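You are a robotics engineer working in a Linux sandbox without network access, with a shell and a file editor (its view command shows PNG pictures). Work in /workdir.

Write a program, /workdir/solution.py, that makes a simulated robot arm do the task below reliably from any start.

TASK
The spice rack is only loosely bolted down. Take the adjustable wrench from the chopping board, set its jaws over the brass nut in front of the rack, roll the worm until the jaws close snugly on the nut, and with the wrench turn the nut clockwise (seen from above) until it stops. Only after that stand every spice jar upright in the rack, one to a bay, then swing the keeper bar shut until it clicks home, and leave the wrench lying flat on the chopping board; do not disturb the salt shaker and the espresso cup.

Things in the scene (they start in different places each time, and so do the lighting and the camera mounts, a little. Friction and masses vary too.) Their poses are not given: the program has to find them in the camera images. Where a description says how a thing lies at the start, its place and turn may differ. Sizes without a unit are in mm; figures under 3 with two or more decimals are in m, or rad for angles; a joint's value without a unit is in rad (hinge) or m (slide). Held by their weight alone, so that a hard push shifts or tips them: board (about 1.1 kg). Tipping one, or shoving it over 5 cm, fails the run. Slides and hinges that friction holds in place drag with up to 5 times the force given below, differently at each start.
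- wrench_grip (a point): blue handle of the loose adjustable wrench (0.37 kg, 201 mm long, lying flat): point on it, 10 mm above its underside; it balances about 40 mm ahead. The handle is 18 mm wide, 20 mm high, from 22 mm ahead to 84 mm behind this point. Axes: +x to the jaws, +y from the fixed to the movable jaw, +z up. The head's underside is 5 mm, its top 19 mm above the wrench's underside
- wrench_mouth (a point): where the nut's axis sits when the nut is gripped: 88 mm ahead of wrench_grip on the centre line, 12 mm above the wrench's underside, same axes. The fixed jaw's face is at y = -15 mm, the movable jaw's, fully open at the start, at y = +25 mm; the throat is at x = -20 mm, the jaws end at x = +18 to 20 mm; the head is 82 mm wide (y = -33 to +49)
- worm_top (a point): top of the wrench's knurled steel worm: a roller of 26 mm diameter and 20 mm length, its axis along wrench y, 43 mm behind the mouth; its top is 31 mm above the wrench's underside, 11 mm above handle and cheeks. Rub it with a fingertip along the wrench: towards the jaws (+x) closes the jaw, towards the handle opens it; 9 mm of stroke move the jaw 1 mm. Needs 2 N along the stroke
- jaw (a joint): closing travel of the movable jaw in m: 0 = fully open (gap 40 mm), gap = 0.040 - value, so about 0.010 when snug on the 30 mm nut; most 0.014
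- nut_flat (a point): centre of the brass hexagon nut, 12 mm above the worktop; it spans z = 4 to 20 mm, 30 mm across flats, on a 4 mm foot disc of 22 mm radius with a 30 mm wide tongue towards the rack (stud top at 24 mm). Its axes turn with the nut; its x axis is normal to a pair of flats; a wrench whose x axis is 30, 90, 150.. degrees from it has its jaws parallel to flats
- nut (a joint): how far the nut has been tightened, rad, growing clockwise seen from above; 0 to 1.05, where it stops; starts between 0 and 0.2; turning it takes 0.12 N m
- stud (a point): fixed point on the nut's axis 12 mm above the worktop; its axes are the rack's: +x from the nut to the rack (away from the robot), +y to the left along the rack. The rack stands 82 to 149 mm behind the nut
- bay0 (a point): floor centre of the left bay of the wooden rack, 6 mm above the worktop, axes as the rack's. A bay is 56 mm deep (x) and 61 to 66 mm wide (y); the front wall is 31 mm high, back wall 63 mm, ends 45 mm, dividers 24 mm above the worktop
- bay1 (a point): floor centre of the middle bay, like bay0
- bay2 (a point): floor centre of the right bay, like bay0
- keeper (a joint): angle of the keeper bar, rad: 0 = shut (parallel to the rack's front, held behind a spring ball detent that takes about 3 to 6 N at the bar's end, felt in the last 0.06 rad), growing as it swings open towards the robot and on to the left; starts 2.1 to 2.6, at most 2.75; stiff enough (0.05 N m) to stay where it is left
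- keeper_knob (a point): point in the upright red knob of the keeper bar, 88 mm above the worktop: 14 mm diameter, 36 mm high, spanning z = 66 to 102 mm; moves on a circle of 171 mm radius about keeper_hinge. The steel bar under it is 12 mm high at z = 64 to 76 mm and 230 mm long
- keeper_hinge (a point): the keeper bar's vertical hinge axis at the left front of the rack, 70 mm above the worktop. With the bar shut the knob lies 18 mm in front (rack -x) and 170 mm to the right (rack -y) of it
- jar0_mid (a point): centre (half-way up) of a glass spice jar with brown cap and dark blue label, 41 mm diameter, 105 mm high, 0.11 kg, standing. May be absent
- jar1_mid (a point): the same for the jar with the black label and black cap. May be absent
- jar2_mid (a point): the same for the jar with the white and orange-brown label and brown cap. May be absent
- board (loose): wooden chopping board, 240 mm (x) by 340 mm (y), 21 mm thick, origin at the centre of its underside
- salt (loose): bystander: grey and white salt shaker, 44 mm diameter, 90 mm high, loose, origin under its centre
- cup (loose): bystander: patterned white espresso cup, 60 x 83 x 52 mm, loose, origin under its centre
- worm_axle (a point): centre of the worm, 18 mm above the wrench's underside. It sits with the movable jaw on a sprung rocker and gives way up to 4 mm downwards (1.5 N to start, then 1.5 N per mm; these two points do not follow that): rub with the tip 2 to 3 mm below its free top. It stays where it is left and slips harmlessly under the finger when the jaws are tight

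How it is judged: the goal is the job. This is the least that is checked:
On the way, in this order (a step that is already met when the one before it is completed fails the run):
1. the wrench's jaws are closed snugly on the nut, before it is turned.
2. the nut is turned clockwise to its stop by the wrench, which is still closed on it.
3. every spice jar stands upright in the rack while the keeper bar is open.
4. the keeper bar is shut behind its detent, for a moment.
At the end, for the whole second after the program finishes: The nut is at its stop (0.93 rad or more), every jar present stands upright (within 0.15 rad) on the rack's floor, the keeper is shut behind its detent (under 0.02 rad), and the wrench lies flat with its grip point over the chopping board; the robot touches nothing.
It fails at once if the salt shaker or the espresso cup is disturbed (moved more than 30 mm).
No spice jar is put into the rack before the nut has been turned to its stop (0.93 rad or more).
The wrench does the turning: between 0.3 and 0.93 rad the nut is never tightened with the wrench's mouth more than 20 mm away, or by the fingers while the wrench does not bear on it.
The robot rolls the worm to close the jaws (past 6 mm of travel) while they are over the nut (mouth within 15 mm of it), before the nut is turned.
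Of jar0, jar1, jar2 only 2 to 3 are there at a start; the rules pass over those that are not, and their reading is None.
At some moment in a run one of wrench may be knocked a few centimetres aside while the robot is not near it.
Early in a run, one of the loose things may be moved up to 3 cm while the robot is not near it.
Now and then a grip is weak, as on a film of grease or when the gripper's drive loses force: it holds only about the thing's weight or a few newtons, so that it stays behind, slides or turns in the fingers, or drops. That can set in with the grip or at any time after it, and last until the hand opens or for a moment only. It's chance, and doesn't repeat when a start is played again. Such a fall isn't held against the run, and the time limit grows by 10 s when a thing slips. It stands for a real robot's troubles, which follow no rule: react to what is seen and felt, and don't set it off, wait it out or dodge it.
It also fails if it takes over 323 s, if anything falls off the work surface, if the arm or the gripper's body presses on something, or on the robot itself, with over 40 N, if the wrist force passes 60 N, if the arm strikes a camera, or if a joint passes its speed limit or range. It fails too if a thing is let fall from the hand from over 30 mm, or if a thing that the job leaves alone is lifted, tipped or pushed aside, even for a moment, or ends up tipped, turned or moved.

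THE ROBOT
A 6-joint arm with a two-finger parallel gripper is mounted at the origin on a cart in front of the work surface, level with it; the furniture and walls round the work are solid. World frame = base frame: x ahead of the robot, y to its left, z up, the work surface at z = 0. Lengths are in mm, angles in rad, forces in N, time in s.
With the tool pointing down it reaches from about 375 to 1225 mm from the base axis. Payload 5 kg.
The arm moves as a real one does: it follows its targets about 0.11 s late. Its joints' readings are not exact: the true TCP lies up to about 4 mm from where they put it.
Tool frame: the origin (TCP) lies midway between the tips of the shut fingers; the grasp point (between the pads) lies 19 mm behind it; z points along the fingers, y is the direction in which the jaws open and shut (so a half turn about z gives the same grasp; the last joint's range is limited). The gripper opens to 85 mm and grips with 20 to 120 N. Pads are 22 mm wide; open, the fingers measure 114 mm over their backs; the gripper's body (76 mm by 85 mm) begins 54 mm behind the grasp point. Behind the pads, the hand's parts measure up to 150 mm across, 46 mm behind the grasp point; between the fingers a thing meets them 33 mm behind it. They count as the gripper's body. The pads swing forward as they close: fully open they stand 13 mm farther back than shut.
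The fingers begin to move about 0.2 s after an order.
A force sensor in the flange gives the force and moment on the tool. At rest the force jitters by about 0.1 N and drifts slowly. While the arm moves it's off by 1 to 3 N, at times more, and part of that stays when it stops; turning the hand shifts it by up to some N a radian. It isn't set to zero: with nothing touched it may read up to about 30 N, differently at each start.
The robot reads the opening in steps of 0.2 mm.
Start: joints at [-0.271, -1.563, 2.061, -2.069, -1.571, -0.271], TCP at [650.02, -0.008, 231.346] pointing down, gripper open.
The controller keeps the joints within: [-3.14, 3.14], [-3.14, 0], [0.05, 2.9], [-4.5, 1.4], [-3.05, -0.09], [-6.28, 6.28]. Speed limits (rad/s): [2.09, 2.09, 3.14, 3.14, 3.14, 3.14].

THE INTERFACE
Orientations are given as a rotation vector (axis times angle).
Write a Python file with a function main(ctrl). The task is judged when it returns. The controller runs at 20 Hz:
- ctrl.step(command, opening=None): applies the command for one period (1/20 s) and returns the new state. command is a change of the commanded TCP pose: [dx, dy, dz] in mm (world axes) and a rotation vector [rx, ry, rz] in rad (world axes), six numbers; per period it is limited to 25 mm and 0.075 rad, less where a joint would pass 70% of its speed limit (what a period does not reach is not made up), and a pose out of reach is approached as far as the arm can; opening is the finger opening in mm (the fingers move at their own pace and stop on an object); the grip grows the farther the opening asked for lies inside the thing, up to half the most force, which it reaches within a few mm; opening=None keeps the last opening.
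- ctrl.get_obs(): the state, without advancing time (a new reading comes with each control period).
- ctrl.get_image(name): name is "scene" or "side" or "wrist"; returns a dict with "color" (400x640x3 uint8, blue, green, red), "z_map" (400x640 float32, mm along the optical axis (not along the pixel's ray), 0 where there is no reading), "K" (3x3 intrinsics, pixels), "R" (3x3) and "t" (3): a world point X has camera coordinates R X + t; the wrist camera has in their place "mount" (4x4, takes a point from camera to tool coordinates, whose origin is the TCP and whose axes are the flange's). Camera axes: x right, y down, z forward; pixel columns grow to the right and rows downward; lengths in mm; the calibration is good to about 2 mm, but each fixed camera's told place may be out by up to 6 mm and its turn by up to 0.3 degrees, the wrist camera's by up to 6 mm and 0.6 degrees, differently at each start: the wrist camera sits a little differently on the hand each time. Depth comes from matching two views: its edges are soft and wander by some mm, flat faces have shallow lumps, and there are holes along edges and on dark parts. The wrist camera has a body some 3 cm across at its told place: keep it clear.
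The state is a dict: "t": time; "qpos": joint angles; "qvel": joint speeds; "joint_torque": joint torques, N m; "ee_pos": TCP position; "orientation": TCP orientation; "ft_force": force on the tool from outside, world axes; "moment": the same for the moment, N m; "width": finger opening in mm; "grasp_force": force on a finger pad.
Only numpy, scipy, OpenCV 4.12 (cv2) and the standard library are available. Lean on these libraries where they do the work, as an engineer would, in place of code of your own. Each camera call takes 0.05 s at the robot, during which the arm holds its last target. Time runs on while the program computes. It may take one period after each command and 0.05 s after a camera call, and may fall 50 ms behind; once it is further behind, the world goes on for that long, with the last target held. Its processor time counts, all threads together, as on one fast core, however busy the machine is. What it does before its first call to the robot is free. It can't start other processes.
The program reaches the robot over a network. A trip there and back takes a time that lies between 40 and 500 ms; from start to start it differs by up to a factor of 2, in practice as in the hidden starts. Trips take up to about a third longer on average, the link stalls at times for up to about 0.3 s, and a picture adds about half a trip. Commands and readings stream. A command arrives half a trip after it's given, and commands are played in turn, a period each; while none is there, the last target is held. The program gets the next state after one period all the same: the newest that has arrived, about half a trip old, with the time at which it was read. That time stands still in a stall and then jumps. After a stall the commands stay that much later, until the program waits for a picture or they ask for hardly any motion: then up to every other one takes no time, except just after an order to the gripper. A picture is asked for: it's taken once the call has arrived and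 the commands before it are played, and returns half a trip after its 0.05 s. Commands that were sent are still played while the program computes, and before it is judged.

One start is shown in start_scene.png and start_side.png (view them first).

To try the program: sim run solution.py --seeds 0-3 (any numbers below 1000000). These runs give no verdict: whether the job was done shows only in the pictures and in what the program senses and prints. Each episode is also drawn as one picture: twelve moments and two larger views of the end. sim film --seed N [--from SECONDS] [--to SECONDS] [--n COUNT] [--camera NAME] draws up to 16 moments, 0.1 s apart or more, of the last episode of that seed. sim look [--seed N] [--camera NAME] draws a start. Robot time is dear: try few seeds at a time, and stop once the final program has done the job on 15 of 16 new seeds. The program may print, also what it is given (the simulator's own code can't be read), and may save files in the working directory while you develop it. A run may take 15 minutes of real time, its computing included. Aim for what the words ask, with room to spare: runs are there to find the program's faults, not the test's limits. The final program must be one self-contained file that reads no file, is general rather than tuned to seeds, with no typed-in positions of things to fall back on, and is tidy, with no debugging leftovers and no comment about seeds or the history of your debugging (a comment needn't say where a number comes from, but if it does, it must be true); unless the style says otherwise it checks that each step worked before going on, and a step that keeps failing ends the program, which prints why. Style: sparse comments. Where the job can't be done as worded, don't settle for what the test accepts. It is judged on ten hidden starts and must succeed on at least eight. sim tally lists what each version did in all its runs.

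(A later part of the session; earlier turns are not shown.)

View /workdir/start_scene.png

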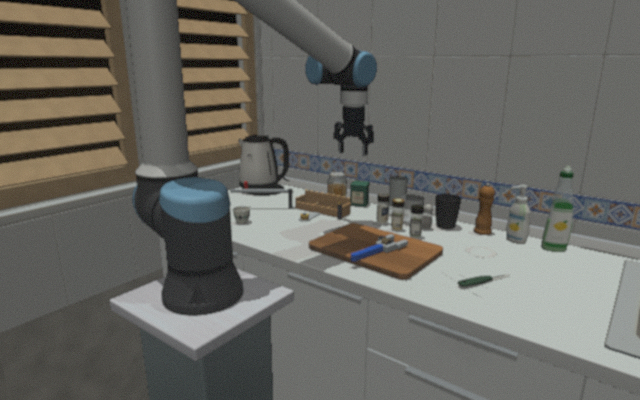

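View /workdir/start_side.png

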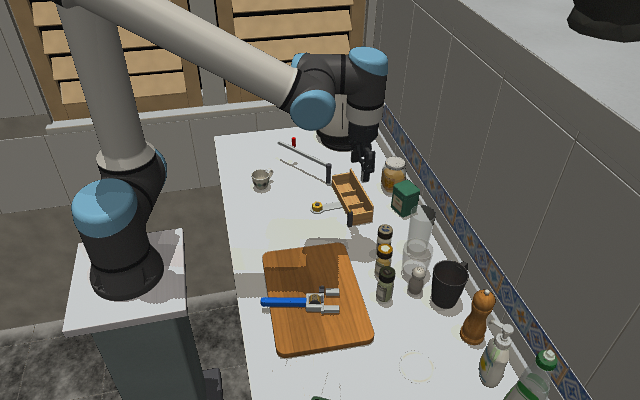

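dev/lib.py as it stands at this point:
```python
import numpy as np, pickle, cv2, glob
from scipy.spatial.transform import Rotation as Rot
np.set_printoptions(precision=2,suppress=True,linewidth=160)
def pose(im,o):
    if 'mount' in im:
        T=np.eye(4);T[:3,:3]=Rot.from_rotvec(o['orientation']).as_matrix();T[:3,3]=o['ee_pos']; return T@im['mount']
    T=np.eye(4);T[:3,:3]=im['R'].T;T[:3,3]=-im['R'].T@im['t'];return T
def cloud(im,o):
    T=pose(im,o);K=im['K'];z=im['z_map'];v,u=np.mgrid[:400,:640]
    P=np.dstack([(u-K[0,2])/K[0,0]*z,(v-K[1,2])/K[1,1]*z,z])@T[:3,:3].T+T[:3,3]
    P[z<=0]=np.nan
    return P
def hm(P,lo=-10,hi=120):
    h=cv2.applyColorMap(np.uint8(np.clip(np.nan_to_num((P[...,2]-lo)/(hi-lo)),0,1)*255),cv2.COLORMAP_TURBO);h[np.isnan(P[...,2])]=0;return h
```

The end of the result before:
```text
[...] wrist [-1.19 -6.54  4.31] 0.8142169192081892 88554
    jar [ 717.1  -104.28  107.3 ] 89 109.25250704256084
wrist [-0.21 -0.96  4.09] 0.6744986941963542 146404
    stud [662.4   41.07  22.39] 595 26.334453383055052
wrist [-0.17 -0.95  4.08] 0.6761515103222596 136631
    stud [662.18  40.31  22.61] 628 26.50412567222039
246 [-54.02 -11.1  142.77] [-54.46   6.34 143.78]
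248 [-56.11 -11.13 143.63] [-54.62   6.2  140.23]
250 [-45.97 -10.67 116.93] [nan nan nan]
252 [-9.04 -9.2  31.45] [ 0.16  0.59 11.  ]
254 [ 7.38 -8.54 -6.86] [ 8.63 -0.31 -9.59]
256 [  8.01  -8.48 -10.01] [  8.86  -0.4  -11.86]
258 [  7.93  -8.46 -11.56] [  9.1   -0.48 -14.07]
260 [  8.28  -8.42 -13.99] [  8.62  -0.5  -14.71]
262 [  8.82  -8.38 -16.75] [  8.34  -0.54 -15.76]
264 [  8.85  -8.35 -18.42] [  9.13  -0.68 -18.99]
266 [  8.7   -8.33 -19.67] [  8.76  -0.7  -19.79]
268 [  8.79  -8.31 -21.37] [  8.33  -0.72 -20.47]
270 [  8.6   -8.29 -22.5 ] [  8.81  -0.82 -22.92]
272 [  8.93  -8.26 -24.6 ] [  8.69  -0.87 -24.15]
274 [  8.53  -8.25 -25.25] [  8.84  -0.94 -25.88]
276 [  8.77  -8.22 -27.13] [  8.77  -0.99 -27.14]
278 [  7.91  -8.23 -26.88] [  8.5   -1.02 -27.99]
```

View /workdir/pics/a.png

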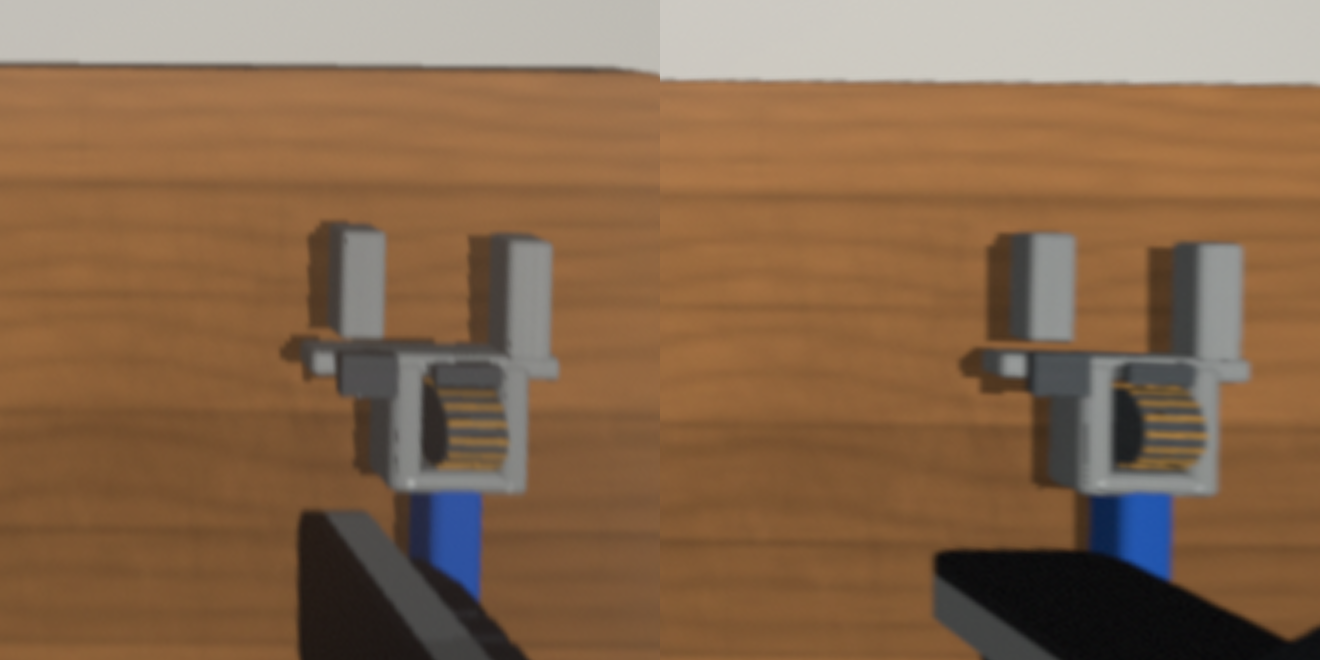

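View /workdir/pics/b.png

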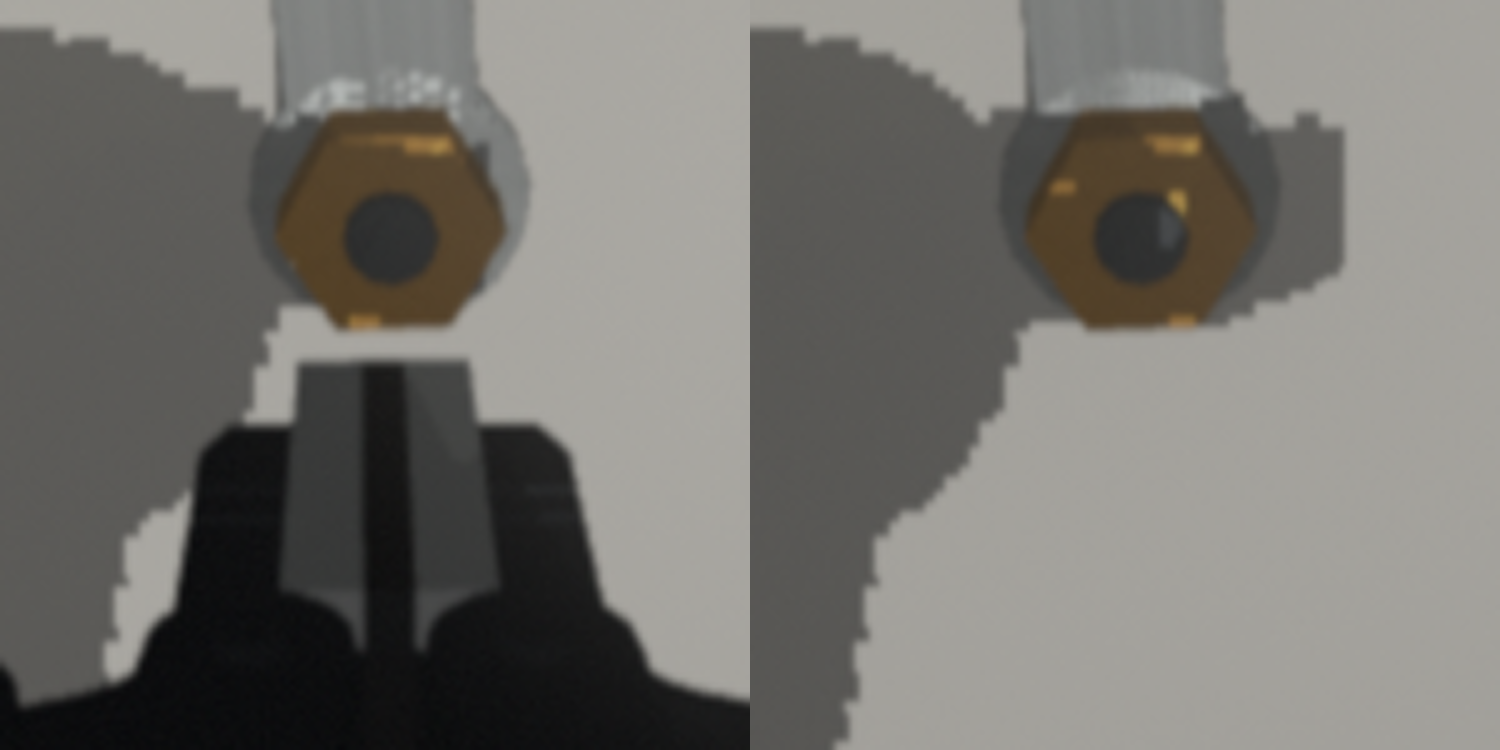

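```bash
cd /workdir; cat > dev/probe2.py <<'E'
import numpy as np, pickle, time, os, cv2
from scipy.spatial.transform import Rotation as Rot
def main(ctrl):
    o=ctrl.get_obs()
    out=[];log=[]
    p=np.array(o['ee_pos'],float); R=Rot.from_rotvec(o['orientation']); R0=Rot.from_rotvec([np.pi,0,0])
    ctrl.step([0]*6,0)
    im=ctrl.get_image('side'); out.append(('side',im,o))
    hsv=cv2.cvtColor(im['color'],cv2.COLOR_BGR2HSV);K=im['K'];z=im['z_map'];v,u=np.mgrid[:400,:640]
    P=(np.dstack([(u-K[0,2])/K[0,0]*z,(v-K[1,2])/K[1,1]*z,z])-im['t'])@im['R']
    m=(hsv[...,0]>100)&(hsv[...,0]<125)&(hsv[...,1]>160)&(P[...,2]>10)&(P[...,2]<55)&(P[...,0]<700)&(P[...,0]>250)
    Q=P[m][:,:2];c=np.median(Q,0);d=np.linalg.svd(Q-c)[2][0]
    h=(P[...,2]>32)&(P[...,2]<60)&(np.linalg.norm(P[...,:2]-c,axis=2)<150)
    if ((P[h][:,:2]-c)@d).mean()<0:d=-d
    yw=np.arctan2(d[1],d[0]);print('wrench',c,yw)
    def go(q,yaw=0,op=None):
        nonlocal p,R
        Rt=Rot.from_rotvec([0,0,yaw])*R0
        d=np.array(q)-p; r=(Rt*R.inv()).as_rotvec()
        n=int(max(np.linalg.norm(d)/14,np.linalg.norm(r)/0.06,4)*1.6)
        s=0.5-0.5*np.cos(np.linspace(0,np.pi,n+1))
        for k in np.diff(s):
            o=ctrl.step(list(d*k)+list(r*k),op); p=p+d*k; log.append((o,p.copy()))
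        p=np.array(q,float);R=Rt
        for i in range(10): o=ctrl.step([0]*6); log.append((o,p.copy()))
        im=ctrl.get_image('wrist'); o=dict(ctrl.get_obs()); print(o['t'],o['ee_pos']-p); o['ee_pos']=p.copy();o['orientation']=R.as_rotvec(); out.append(('wrist',im,o))
    go([650,0,231]); go([700,-130,250]); go([*(c+0*d),150],yw,85); go([*(c+40*d),90],yw); go([580,0,150],0,0); go([580,0,150],1.57); go([560,30,12],0)
    f0=ctrl.get_obs()['ft_force'][2]
    for i in range(200):
        o=ctrl.step([0,0,-0.12,0,0,0]);p[2]-=0.12
        if o['ft_force'][2]-f0>8: break
    print('touch',p,o['ee_pos'],o['ft_force'][2]-f0)
    for i in range(20): o=ctrl.step([0]*6)
    print('touch',p,o['ee_pos'],o['ft_force'][2]-f0)
    for j in range(4):
        ctrl.step([0,0,0.4,0,0,0]);p[2]+=0.4
        for i in range(14): o=ctrl.step([0]*6)
        print('touch',p,o['ee_pos'],o['ft_force'][2]-f0)
    pickle.dump((out,log),open('/workdir/data/s_%d_%d.pkl'%(c[0],-c[1]),'wb'))
E
time sim run dev/probe2.py --seeds 2-5; ls data
```

```text
seed 2: ran (24.79 s, 0.12 s of it while the program computed)
  peaks (forces smoothed over 0.04 s; joint_speed as a share of its limit): {'wrist_N': 49.34, 'joint_speed': 0.39}
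  printed:
    wrench [ 401.71311582 -219.4134658 ] -0.42895512461222557
    1.4583 [ 0.00288105 -0.00016046  0.00326729]
    2.9667 [ 0.00295171 -0.00365271  0.00144249]
    5.55 [ 0.00137845 -0.00101648  0.00251982]
    6.675 [ 0.0031315  -0.00274001  0.00331813]
    9.0 [ 0.00118445 -0.00150236  0.0029601 ]
    11.7833 [ 0.00076719 -0.00107033  0.0020176 ]
    14.5583 [-5.99777167e-05 -1.45240301e-03  9.18001379e-04]
    touch [5.6e+02 3.0e+01 4.8e-01] [560.03037057  29.97942197   1.37274047] 11.9264141161934
    touch [5.6e+02 3.0e+01 4.8e-01] [560.1276729   29.94222403   1.18790679] 43.91055901405373
    touch [560.    30.     0.88] [560.07362325  29.96517068   1.29398379] 25.471641788322476
    touch [560.    30.     1.28] [560.02300824  29.98722815   1.40283624] 7.354142766032702
    touch [560.    30.     1.68] [559.9972623   29.99973034   1.68117135] 0.10038972064245044
    touch [560.    30.     2.08] [559.99974541  29.99587502   2.08328698] 0.3322539555742523
seed 3: ran (25.48 s, 0.06 s of it while the program computed)
  peaks (forces smoothed over 0.04 s; joint_speed as a share of its limit): {'wrist_N': 43.28, 'joint_speed': 0.5}
  printed:
    wrench [ 499.95938935 -256.26939316] 1.2825086271479484
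    1.45 [ 0.00117811 -0.00054026  0.00104188]
    3.0667 [-0.0004314  -0.00247609 -0.00129187]
    5.625 [-0.00196032 -0.00258746 -0.00063169]
    6.8083 [-4.44294177e-04  5.01176454e-05  2.31434089e-04]
    9.3333 [-0.00150347 -0.00017096 -0.00205895]
    12.1833 [ 0.0007002  -0.00213698  0.00212438]
    15.2333 [ 0.00091427 -0.0023747   0.00121288]
    touch [560.   30.    0.6] [560.01978126  29.9853882    1.38999205] 9.84884425019568
    touch [560.   30.    0.6] [560.1129603   29.95059207   1.21967457] 39.23513956382426
    touch [560.  30.   1.] [560.05805866  29.9700705    1.32635408] 21.036761007286874
    touch [560.   30.    1.4] [560.00762958  29.99145731   1.4364015 ] 2.847383120684522
    touch [560.   30.    1.8] [559.99850028  29.9960602    1.80106395] 0.5805094520675231
    touch [560.   30.    2.2] [559.99844261  29.99689277   2.19975892] 0.42521646427668125
seed 4: ran (24.88 s)
  peaks (forces smoothed over 0.04 s; joint_speed as a share of its limit): {'wrist_N': 49.37, 'joint_speed': 0.52}
  printed:
    wrench [ 430.32423401 -236.55052704] 1.0001715481685807
    1.3583 [ 0.00261359 -0.00184363  0.0037438 ]
    2.9417 [-0.00023508 -0.00182742 -0.00060345]
    5.4667 [-0.00038607 -0.00460902  0.00318807]
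    6.7 [-0.0004691   0.00039567  0.00041974]
    8.9 [ 0.0017695  -0.00426333  0.00254109]
    11.7667 [-0.00230716 -0.00028014 -0.00087915]
    14.5917 [-0.00127977 -0.00278907 -0.00025589]
    touch [5.6e+02 3.0e+01 4.8e-01] [560.03870628  29.97592758   1.34823305] 15.739972858892948
    touch [5.6e+02 3.0e+01 4.8e-01] [560.12975154  29.94416743   1.19016083] 43.98990498747523
    touch [560.    30.     0.88] [560.07439594  29.9668111    1.29443924] 25.74196539105523
    touch [560.    30.     1.28] [560.02106249  29.98604727   1.40130214] 7.705072150990178
    touch [560.    30.     1.68] [559.99933128  29.999295     1.68282046] 0.2937303257558628
    touch [560.    30.     2.08] [559.99965219  29.9965814    2.08189252] 0.3015750236602095
seed 5: ran (24.86 s, 0.12 s of it while the program computed)
  peaks (forces smoothed over 0.04 s; joint_speed as a share of its limit): {'wrist_N': 49.48, 'joint_speed': 0.39}
  printed:
    wrench [ 407.01640595 -205.7082952 ] -0.32353482573375447
    1.5583 [-0.00279361  0.00015945 -0.00254326]
    3.1083 [ 0.00142407 -0.00465755  0.00128868]
    5.65 [-0.00156518 -0.00176784  0.00042841]
    6.7833 [-0.00331586  0.00086805 -0.00531538]
    9.0083 [-0.00052672  0.00134186  0.00112582]
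    11.7667 [-1.69950321e-03 -2.33224794e-05 -1.34341615e-03]
    14.625 [-0.00388982 -0.00247688 -0.00328322]
    touch [5.6e+02 3.0e+01 4.8e-01] [560.03427024  29.97847142   1.35975887] 14.342930539658507
    touch [5.6e+02 3.0e+01 4.8e-01] [560.12438279  29.94259775   1.18604029] 44.660544322417756
    touch [560.    30.     0.88] [560.07388769  29.96432065   1.29435179] 26.391592515057923
    touch [560.    30.     1.28] [560.02180151  29.98616176   1.40155826] 8.179977706990964
    touch [560.    30.     1.68] [559.99859268  29.99699612   1.68123325] 0.6047400622212127
    touch [560.    30.     2.08] [559.99811441  29.99752379   2.08023071] 0.15881069040286766
seed 2 drawn, picture: /workdir/pics/film_5_2.png
seed 3 drawn, picture: /workdir/pics/film_5_3.png
seed 4 drawn, picture: /workdir/pics/film_5_4.png
seed 5 drawn, picture: /workdir/pics/film_5_5.png
4 run
probe_18300606.pkl
s_401_219.pkl
s_407_205.pkl
s_430_236.pkl
s_499_256.pkl

real	1m3.230s
user	0m0.031s
sys	0m0.027s
```

```bash
cd /workdir; cat > dev/v3.py <<'E'
from lib import *
fs=sorted(glob.glob('data/s_*'))
rows=[];r2=[]
for f in fs:
    out,log=pickle.load(open(f,'rb'))
    rows.append(np.hstack([out[i][1]['color'] for i in (1,2,3)]))
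    r2.append(np.hstack([out[4][1]['color'],hm(cloud(*out[4][1:]),15,60),hm(cloud(*out[2][1:]),0,250)]))
    print(f,out[1][1]['K'].ravel(),out[1][1]['mount'][:3,3])
    for n,im,o in out[1:]:
        P=cloud(im,o);Q=P[np.abs(P[...,2])<9]
        for i in range(4):
            A=np.c_[Q[:,:2]-o['ee_pos'][:2],np.ones(len(Q))];c=np.linalg.lstsq(A,Q[:,2],rcond=None)[0];r=Q[:,2]-A@c;Q=Q[abs(r)<2.5*r.std()]
        print('  ',o['ee_pos'],c*[1000,1000,1],r.std(),len(Q))
cv2.imwrite('pics/a.png',np.vstack(rows));cv2.imwrite('pics/b.png',np.vstack(r2))
E
python3 dev/v3.py
```

View /workdir/pics/a.png

View /workdir/pics/b.png

```text
data/s_401_219.pkl [390.95   0.   322.47   0.   390.95 195.95   0.     0.     1.  ] [  69.65   -6.15 -143.33]
   [650.   0. 231.] [ 2.49 -8.46  2.81] 0.7798263510307085 137366
   [ 700. -130.  250.] [ 1.98 -8.82  2.98] 0.8065852305031209 123687
   [ 401.71 -219.41  150.  ] [-2.16 -8.34  2.26] 0.6765932225914 80002
   [ 438.09 -236.05   90.  ] [-1.95 -8.34  2.02] 0.6172599020405473 44559
   [580.   0. 150.] [16.26 -1.76  2.79] 1.6124749909558593 156290
   [580.   0. 150.] [ 7.43 -3.04  2.38] 0.6893112110600391 158440
   [560.  30.  12.] [20.23 -0.42  2.02] 1.6659500110130172 184455
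data/s_407_205.pkl [390.95   0.   322.47   0.   390.95 195.95   0.     0.     1.  ] [  69.65   -6.16 -143.33]
   [650.   0. 231.] [ 2.6  -4.59  1.62] 0.7998103415893802 122033
   [ 700. -130.  250.] [ 2.11 -4.98  1.85] 0.8151281801046801 107667
   [ 407.02 -205.71  150.  ] [ 0.08 -5.02  0.93] 0.6813994070639043 97182
   [ 444.94 -218.43   90.  ] [ 0.17 -5.27  0.61] 0.6283000349870562 61771
   [580.   0. 150.] [19.04  1.26  1.38] 1.7345379088680684 141599
   [580.   0. 150.] [ 3.5  -2.56  1.08] 0.7069038806827472 152800
   [560.  30.  12.] [ 2.71 -4.22  0.16] 0.6318435285847869 152607
data/s_430_236.pkl [390.95   0.   322.47   0.   390.95 195.95   0.     0.     1.  ] [  69.66   -6.17 -143.32]
   [650.   0. 231.] [-0.88 -1.54 -2.6 ] 0.8251670151457969 125889
   [ 700. -130.  250.] [-1.28 -1.86 -2.52] 0.8441296215984688 122393
   [ 430.32 -236.55  150.  ] [-2.96 -5.45 -2.82] 0.7165853657542837 49953
   [ 451.93 -202.89   90.  ] [-2.63 -5.03 -2.85] 0.6674175367178296 39142
   [580.   0. 150.] [14.56  5.28 -2.6 ] 1.6260496315390414 140797
   [580.   0. 150.] [ 0.47 -6.17 -2.71] 0.7106696264994516 141730
   [560.  30.  12.] [ 2.    1.   -2.85] 0.795809524985486 148775
data/s_499_256.pkl [390.95   0.   322.47   0.   390.95 195.95   0.     0.     1.  ] [  69.65   -6.16 -143.32]
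   [650.   0. 231.] [-0.57  1.01  5.11] 0.7737914283457593 124239
   [ 700. -130.  250.] [-0.99  0.66  5.23] 0.7910185991567685 123252
   [ 499.96 -256.27  150.  ] [-4.42 -5.42  4.89] 0.6929100621024722 77148
   [ 511.33 -217.92   90.  ] [-3.98 -4.98  4.76] 0.6332181333573739 50971
   [580.   0. 150.] [-0.49  1.03  4.91] 0.6868402691363715 109002
   [580.   0. 150.] [-2.   -5.94  4.9 ] 0.6836883054517494 151137
   [560.  30.  12.] [-0.83  1.15  4.59] 0.5997153044198468 112570
```

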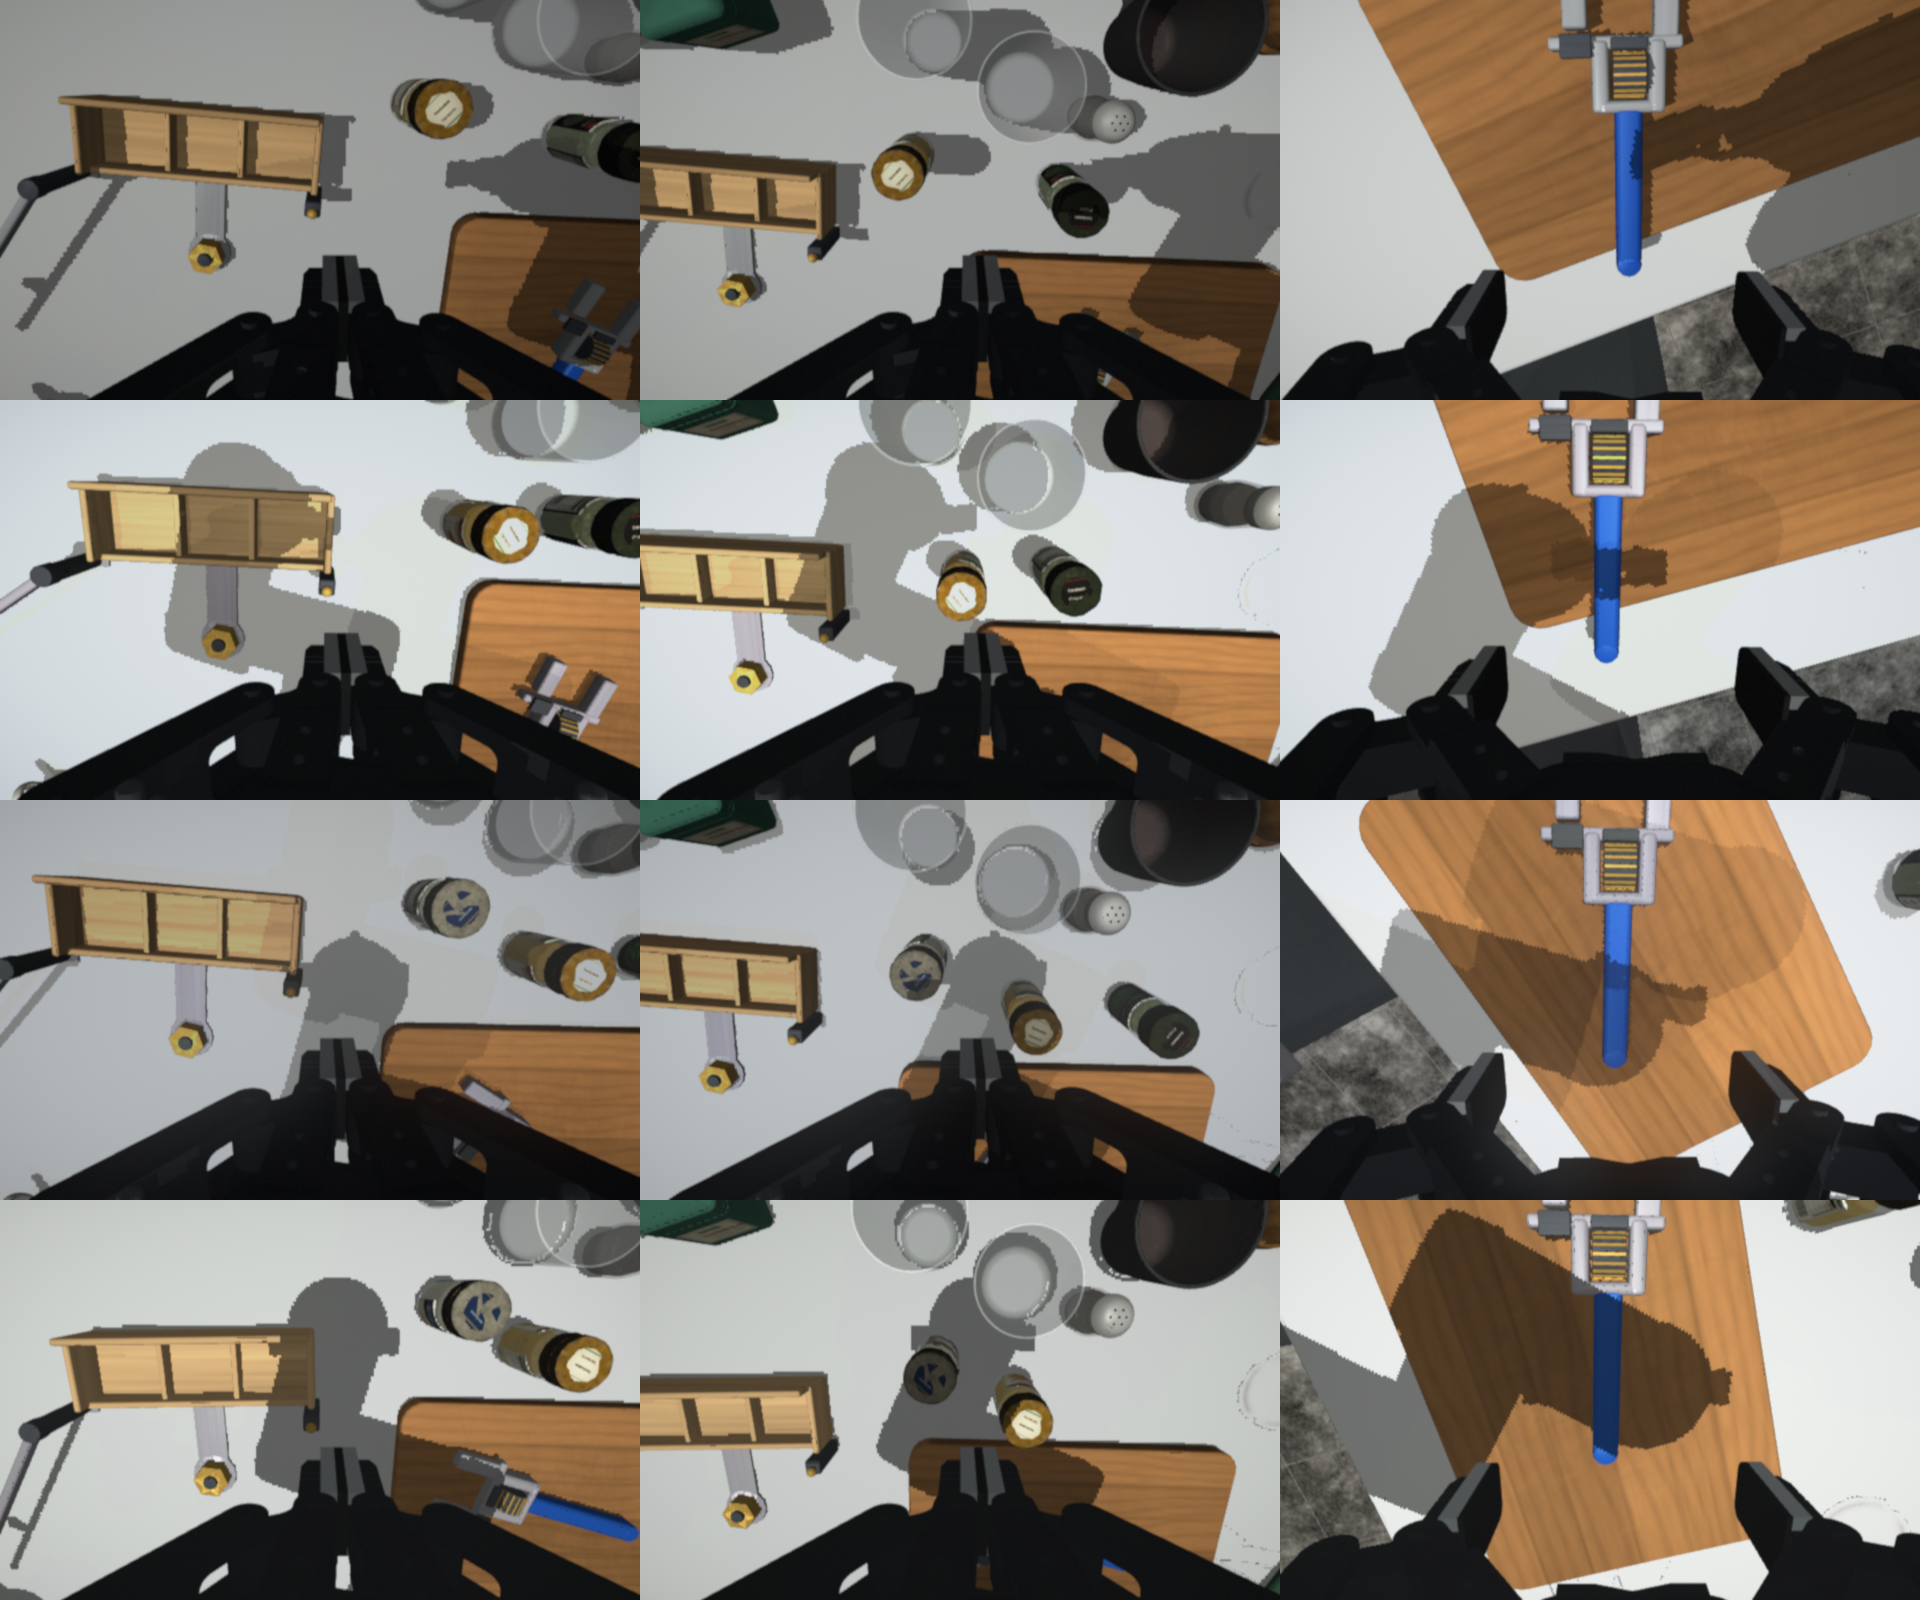

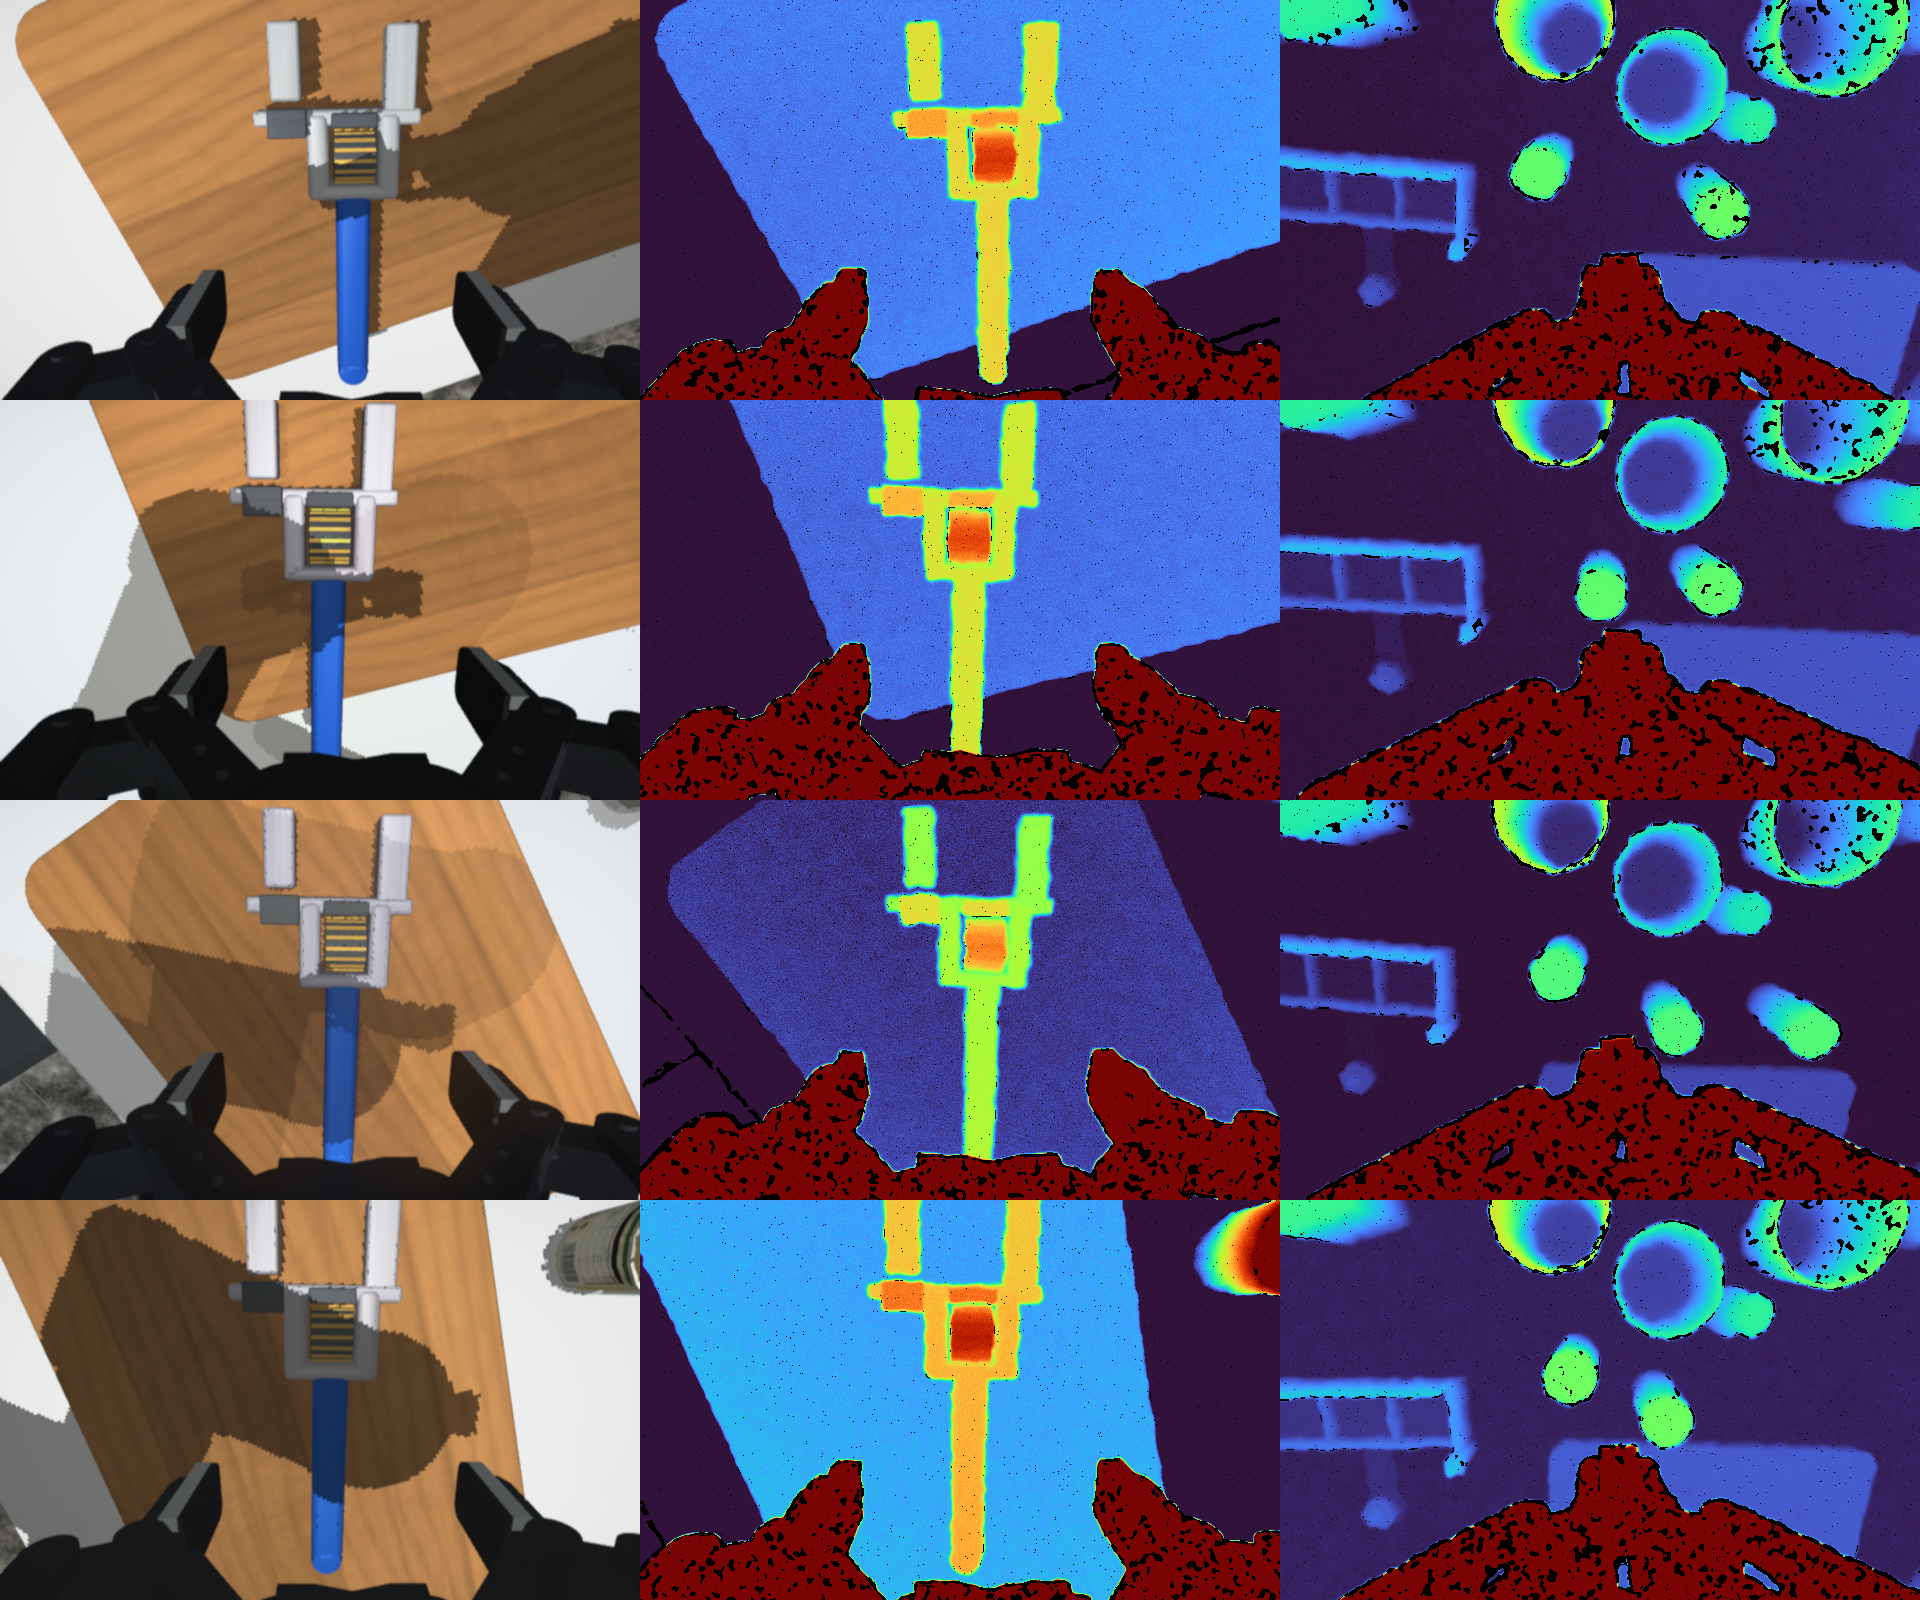

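```bash
cd /workdir; cat > dev/v4.py <<'E'
from lib import *
from scipy import ndimage as ndi
fs=sorted(glob.glob('data/s_*'))
def tips(im):
    K=im['K'];M=im['mount']
    P=cloud(im,dict(orientation=[0,0,0],ee_pos=[0,0,0]))
    m=(np.abs(P[...,2]+5)<22)&(np.abs(P[...,1])<20)&(np.abs(P[...,0]-11)<12)
    m=cv2.morphologyEx(m.astype('u1'),cv2.MORPH_CLOSE,np.ones((3,3),'u1'))
    m=cv2.morphologyEx(m,cv2.MORPH_OPEN,np.ones((5,5),'u1'))>0
    v0=np.flatnonzero(m.sum(1)>20)[0]
    u0=int(round(np.nonzero(m[v0+2:v0+8])[1].mean()))
    g=im['color'].astype('f').mean(2)
    def edge(p,lo):
        d=np.abs(np.diff(p));i=d.argmax();s=slice(max(i-2,0),i+3);return lo+0.5+(d[s]*np.arange(len(d))[s]).sum()/d[s].sum()
    v=edge(g[v0-5:v0+6,u0-12:u0+13].mean(1),v0-5)
    r=int(round(v))
    row=g[r+3:r+9].mean(0)
    ul=edge(row[u0-24:u0-10],u0-24);ur=edge(row[u0+11:u0+25],u0+11)
    x=np.nanmedian(P[r+5:r+30,u0-12:u0+13,0])
    ray=M[:3,:3]@np.linalg.solve(K,[(ul+ur)/2,v,1]);q=M[:3,3]+ray*(x-M[0,3])/ray[0]
    return q-[11,0,0],(v0,v,u0,ul,ur,ur-ul)
def level(P,p,h=0):
    Q=P[::3,::3].reshape(-1,3);Q=Q[np.isfinite(Q[:,2])]
    S=Q[np.abs(Q[:,2]-h)<9];S=S[abs(S[:,2]-np.median(S[:,2]))<3]
    for tol in (2,1.5,1.5):
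        c=np.linalg.lstsq(np.c_[S[:,:2]-p[:2],np.ones(len(S))],S[:,2],rcond=None)[0];S=Q[abs(Q[:,2]-(Q[:,:2]-p[:2])@c[:2]-c[2])<tol]
    R=Rot.from_rotvec([-c[1],c[0],0]).as_matrix()
    return (P-p)@R.T+p-[0,0,c[2]-h],c[2]-h
if __name__=='__main__':
  for f in fs:
    out,log=pickle.load(open(f,'rb'));print(f)
    es=[]
    for i in (1,2,5,6,7):
        e,inf=tips(out[i][1]);print('  ',e,np.array(inf));es.append(e)
    e=np.median(es,0)
    for i in (1,2,5,6,7):
        n,im,o=out[i];im['mount']=im['mount'].copy();im['mount'][:3,3]-=e
        P,dz=level(cloud(im,o),o['ee_pos'])
        if i==1:
            hsv=cv2.cvtColor(im['color'],cv2.COLOR_BGR2HSV);m=(P[...,2]>16)&(P[...,2]<22)&(hsv[...,1]>100)&(P[...,1]>-40)&(P[...,0]<690);c=np.median(P[m],0)
        m=(P[...,2]>17)&(P[...,2]<27)&(np.hypot(P[...,0]-c[0],P[...,1]-c[1])<25)
        if m.any():print('    ',i,'dz %.2f'%dz,P[m].mean(0),m.sum(),np.percentile(P[m][:,2],[40,95]))
E
python3 dev/v4.py
```

```text
data/s_401_219.pkl
   [-5.06  0.51 -4.69] [257.   255.05 340.   322.15 356.86  34.71]
   [-5.05  0.54 -4.04] [258.   254.34 339.   322.15 356.88  34.73]
   [-5.    0.5  -4.81] [258.   255.05 340.   322.15 356.87  34.72]
   [-4.92  0.5  -4.77] [257.   254.8  339.   322.08 356.94  34.86]
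   [ 4.91 -0.09 33.57] [202.   201.5  337.   315.32 354.79  39.48]
     1 dz -1.90 [645.69 130.23  22.17] 327 [21.6  26.39]
     2 dz -1.73 [646.2  130.22  22.12] 352 [21.42 26.37]
     5 dz -2.29 [647.64 134.97  22.09] 439 [21.49 26.18]
     6 dz -2.30 [640.09 114.38  22.3 ] 197 [21.69 26.64]
     7 dz -2.95 [642.06 119.83  22.41] 336 [21.25 26.73]
data/s_407_205.pkl
   [ 3.74  1.18 -3.49] [233.   232.59 341.   323.66 359.16  35.51]
   [ 3.87  1.9  -3.47] [233.   232.26 342.   323.56 363.04  39.48]
   [ 3.8   1.16 -3.73] [232.   232.67 341.   323.74 359.06  35.32]
   [ 3.77  1.17 -3.65] [232.   232.69 341.   323.77 359.04  35.27]
   [ 6.48  0.5  37.47] [200.   196.03 337.   317.55 354.56  37.01]
     1 dz -1.86 [650.38 114.74  22.27] 261 [21.43 26.75]
     2 dz -1.63 [650.42 114.54  22.49] 280 [21.92 26.68]
     5 dz -2.41 [650.71 118.64  22.38] 329 [21.57 26.55]
     6 dz -2.42 [645.82 101.83  22.47] 296 [21.55 26.64]
     7 dz -3.32 [645.26 112.52  22.5 ] 660 [21.58 26.65]
data/s_430_236.pkl
   [ 0.38 -0.38 -0.44] [240.   237.77 337.   319.65 354.3   34.65]
   [ 0.44 -0.38 -0.68] [241.   237.86 337.   319.65 354.34  34.69]
   [ 0.41 -0.39 -0.46] [240.   237.72 338.   319.61 354.3   34.7 ]
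   [ 0.45 -0.42 -0.66] [240.   237.81 337.   319.55 354.25  34.7 ]
   [ 6.   -0.13 40.8 ] [198.   195.11 337.   314.29 354.83  40.55]
     1 dz -3.08 [657.95 149.59  22.21] 310 [21.57 26.28]
     2 dz -3.00 [657.3  150.06  22.27] 332 [21.81 26.51]
     5 dz -3.15 [659.38 153.57  22.07] 412 [21.53 26.37]
     6 dz -3.18 [652.19 120.93  20.65] 13 [19.75 25.26]
     7 dz -3.28 [650.48 129.7   22.08] 228 [21.07 26.6 ]
data/s_499_256.pkl
   [-0.23 -0.19 -7.92] [248.   246.86 338.   320.07 356.32  36.25]
   [-0.25 -0.21 -6.49] [249.   245.39 338.   319.94 356.05  36.11]
   [-0.13 -0.22 -8.24] [248.   246.96 338.   319.99 356.32  36.33]
   [-0.24 -0.23 -8.31] [248.   247.32 338.   320.2  356.08  35.88]
   [ 4.51  0.42 31.62] [204.   203.55 334.   321.3  351.26  29.96]
     1 dz -2.82 [616.53 121.42  22.28] 257 [21.51 26.67]
     2 dz -2.70 [616.27 121.5   22.3 ] 265 [21.25 26.67]
     5 dz -3.01 [616.13 121.94  22.93] 285 [22.02 26.59]
     6 dz -3.02 [614.59 109.2   22.56] 177 [21.75 26.66]
     7 dz -3.33 [616.56 118.38  22.22] 565 [21.38 26.62]
```

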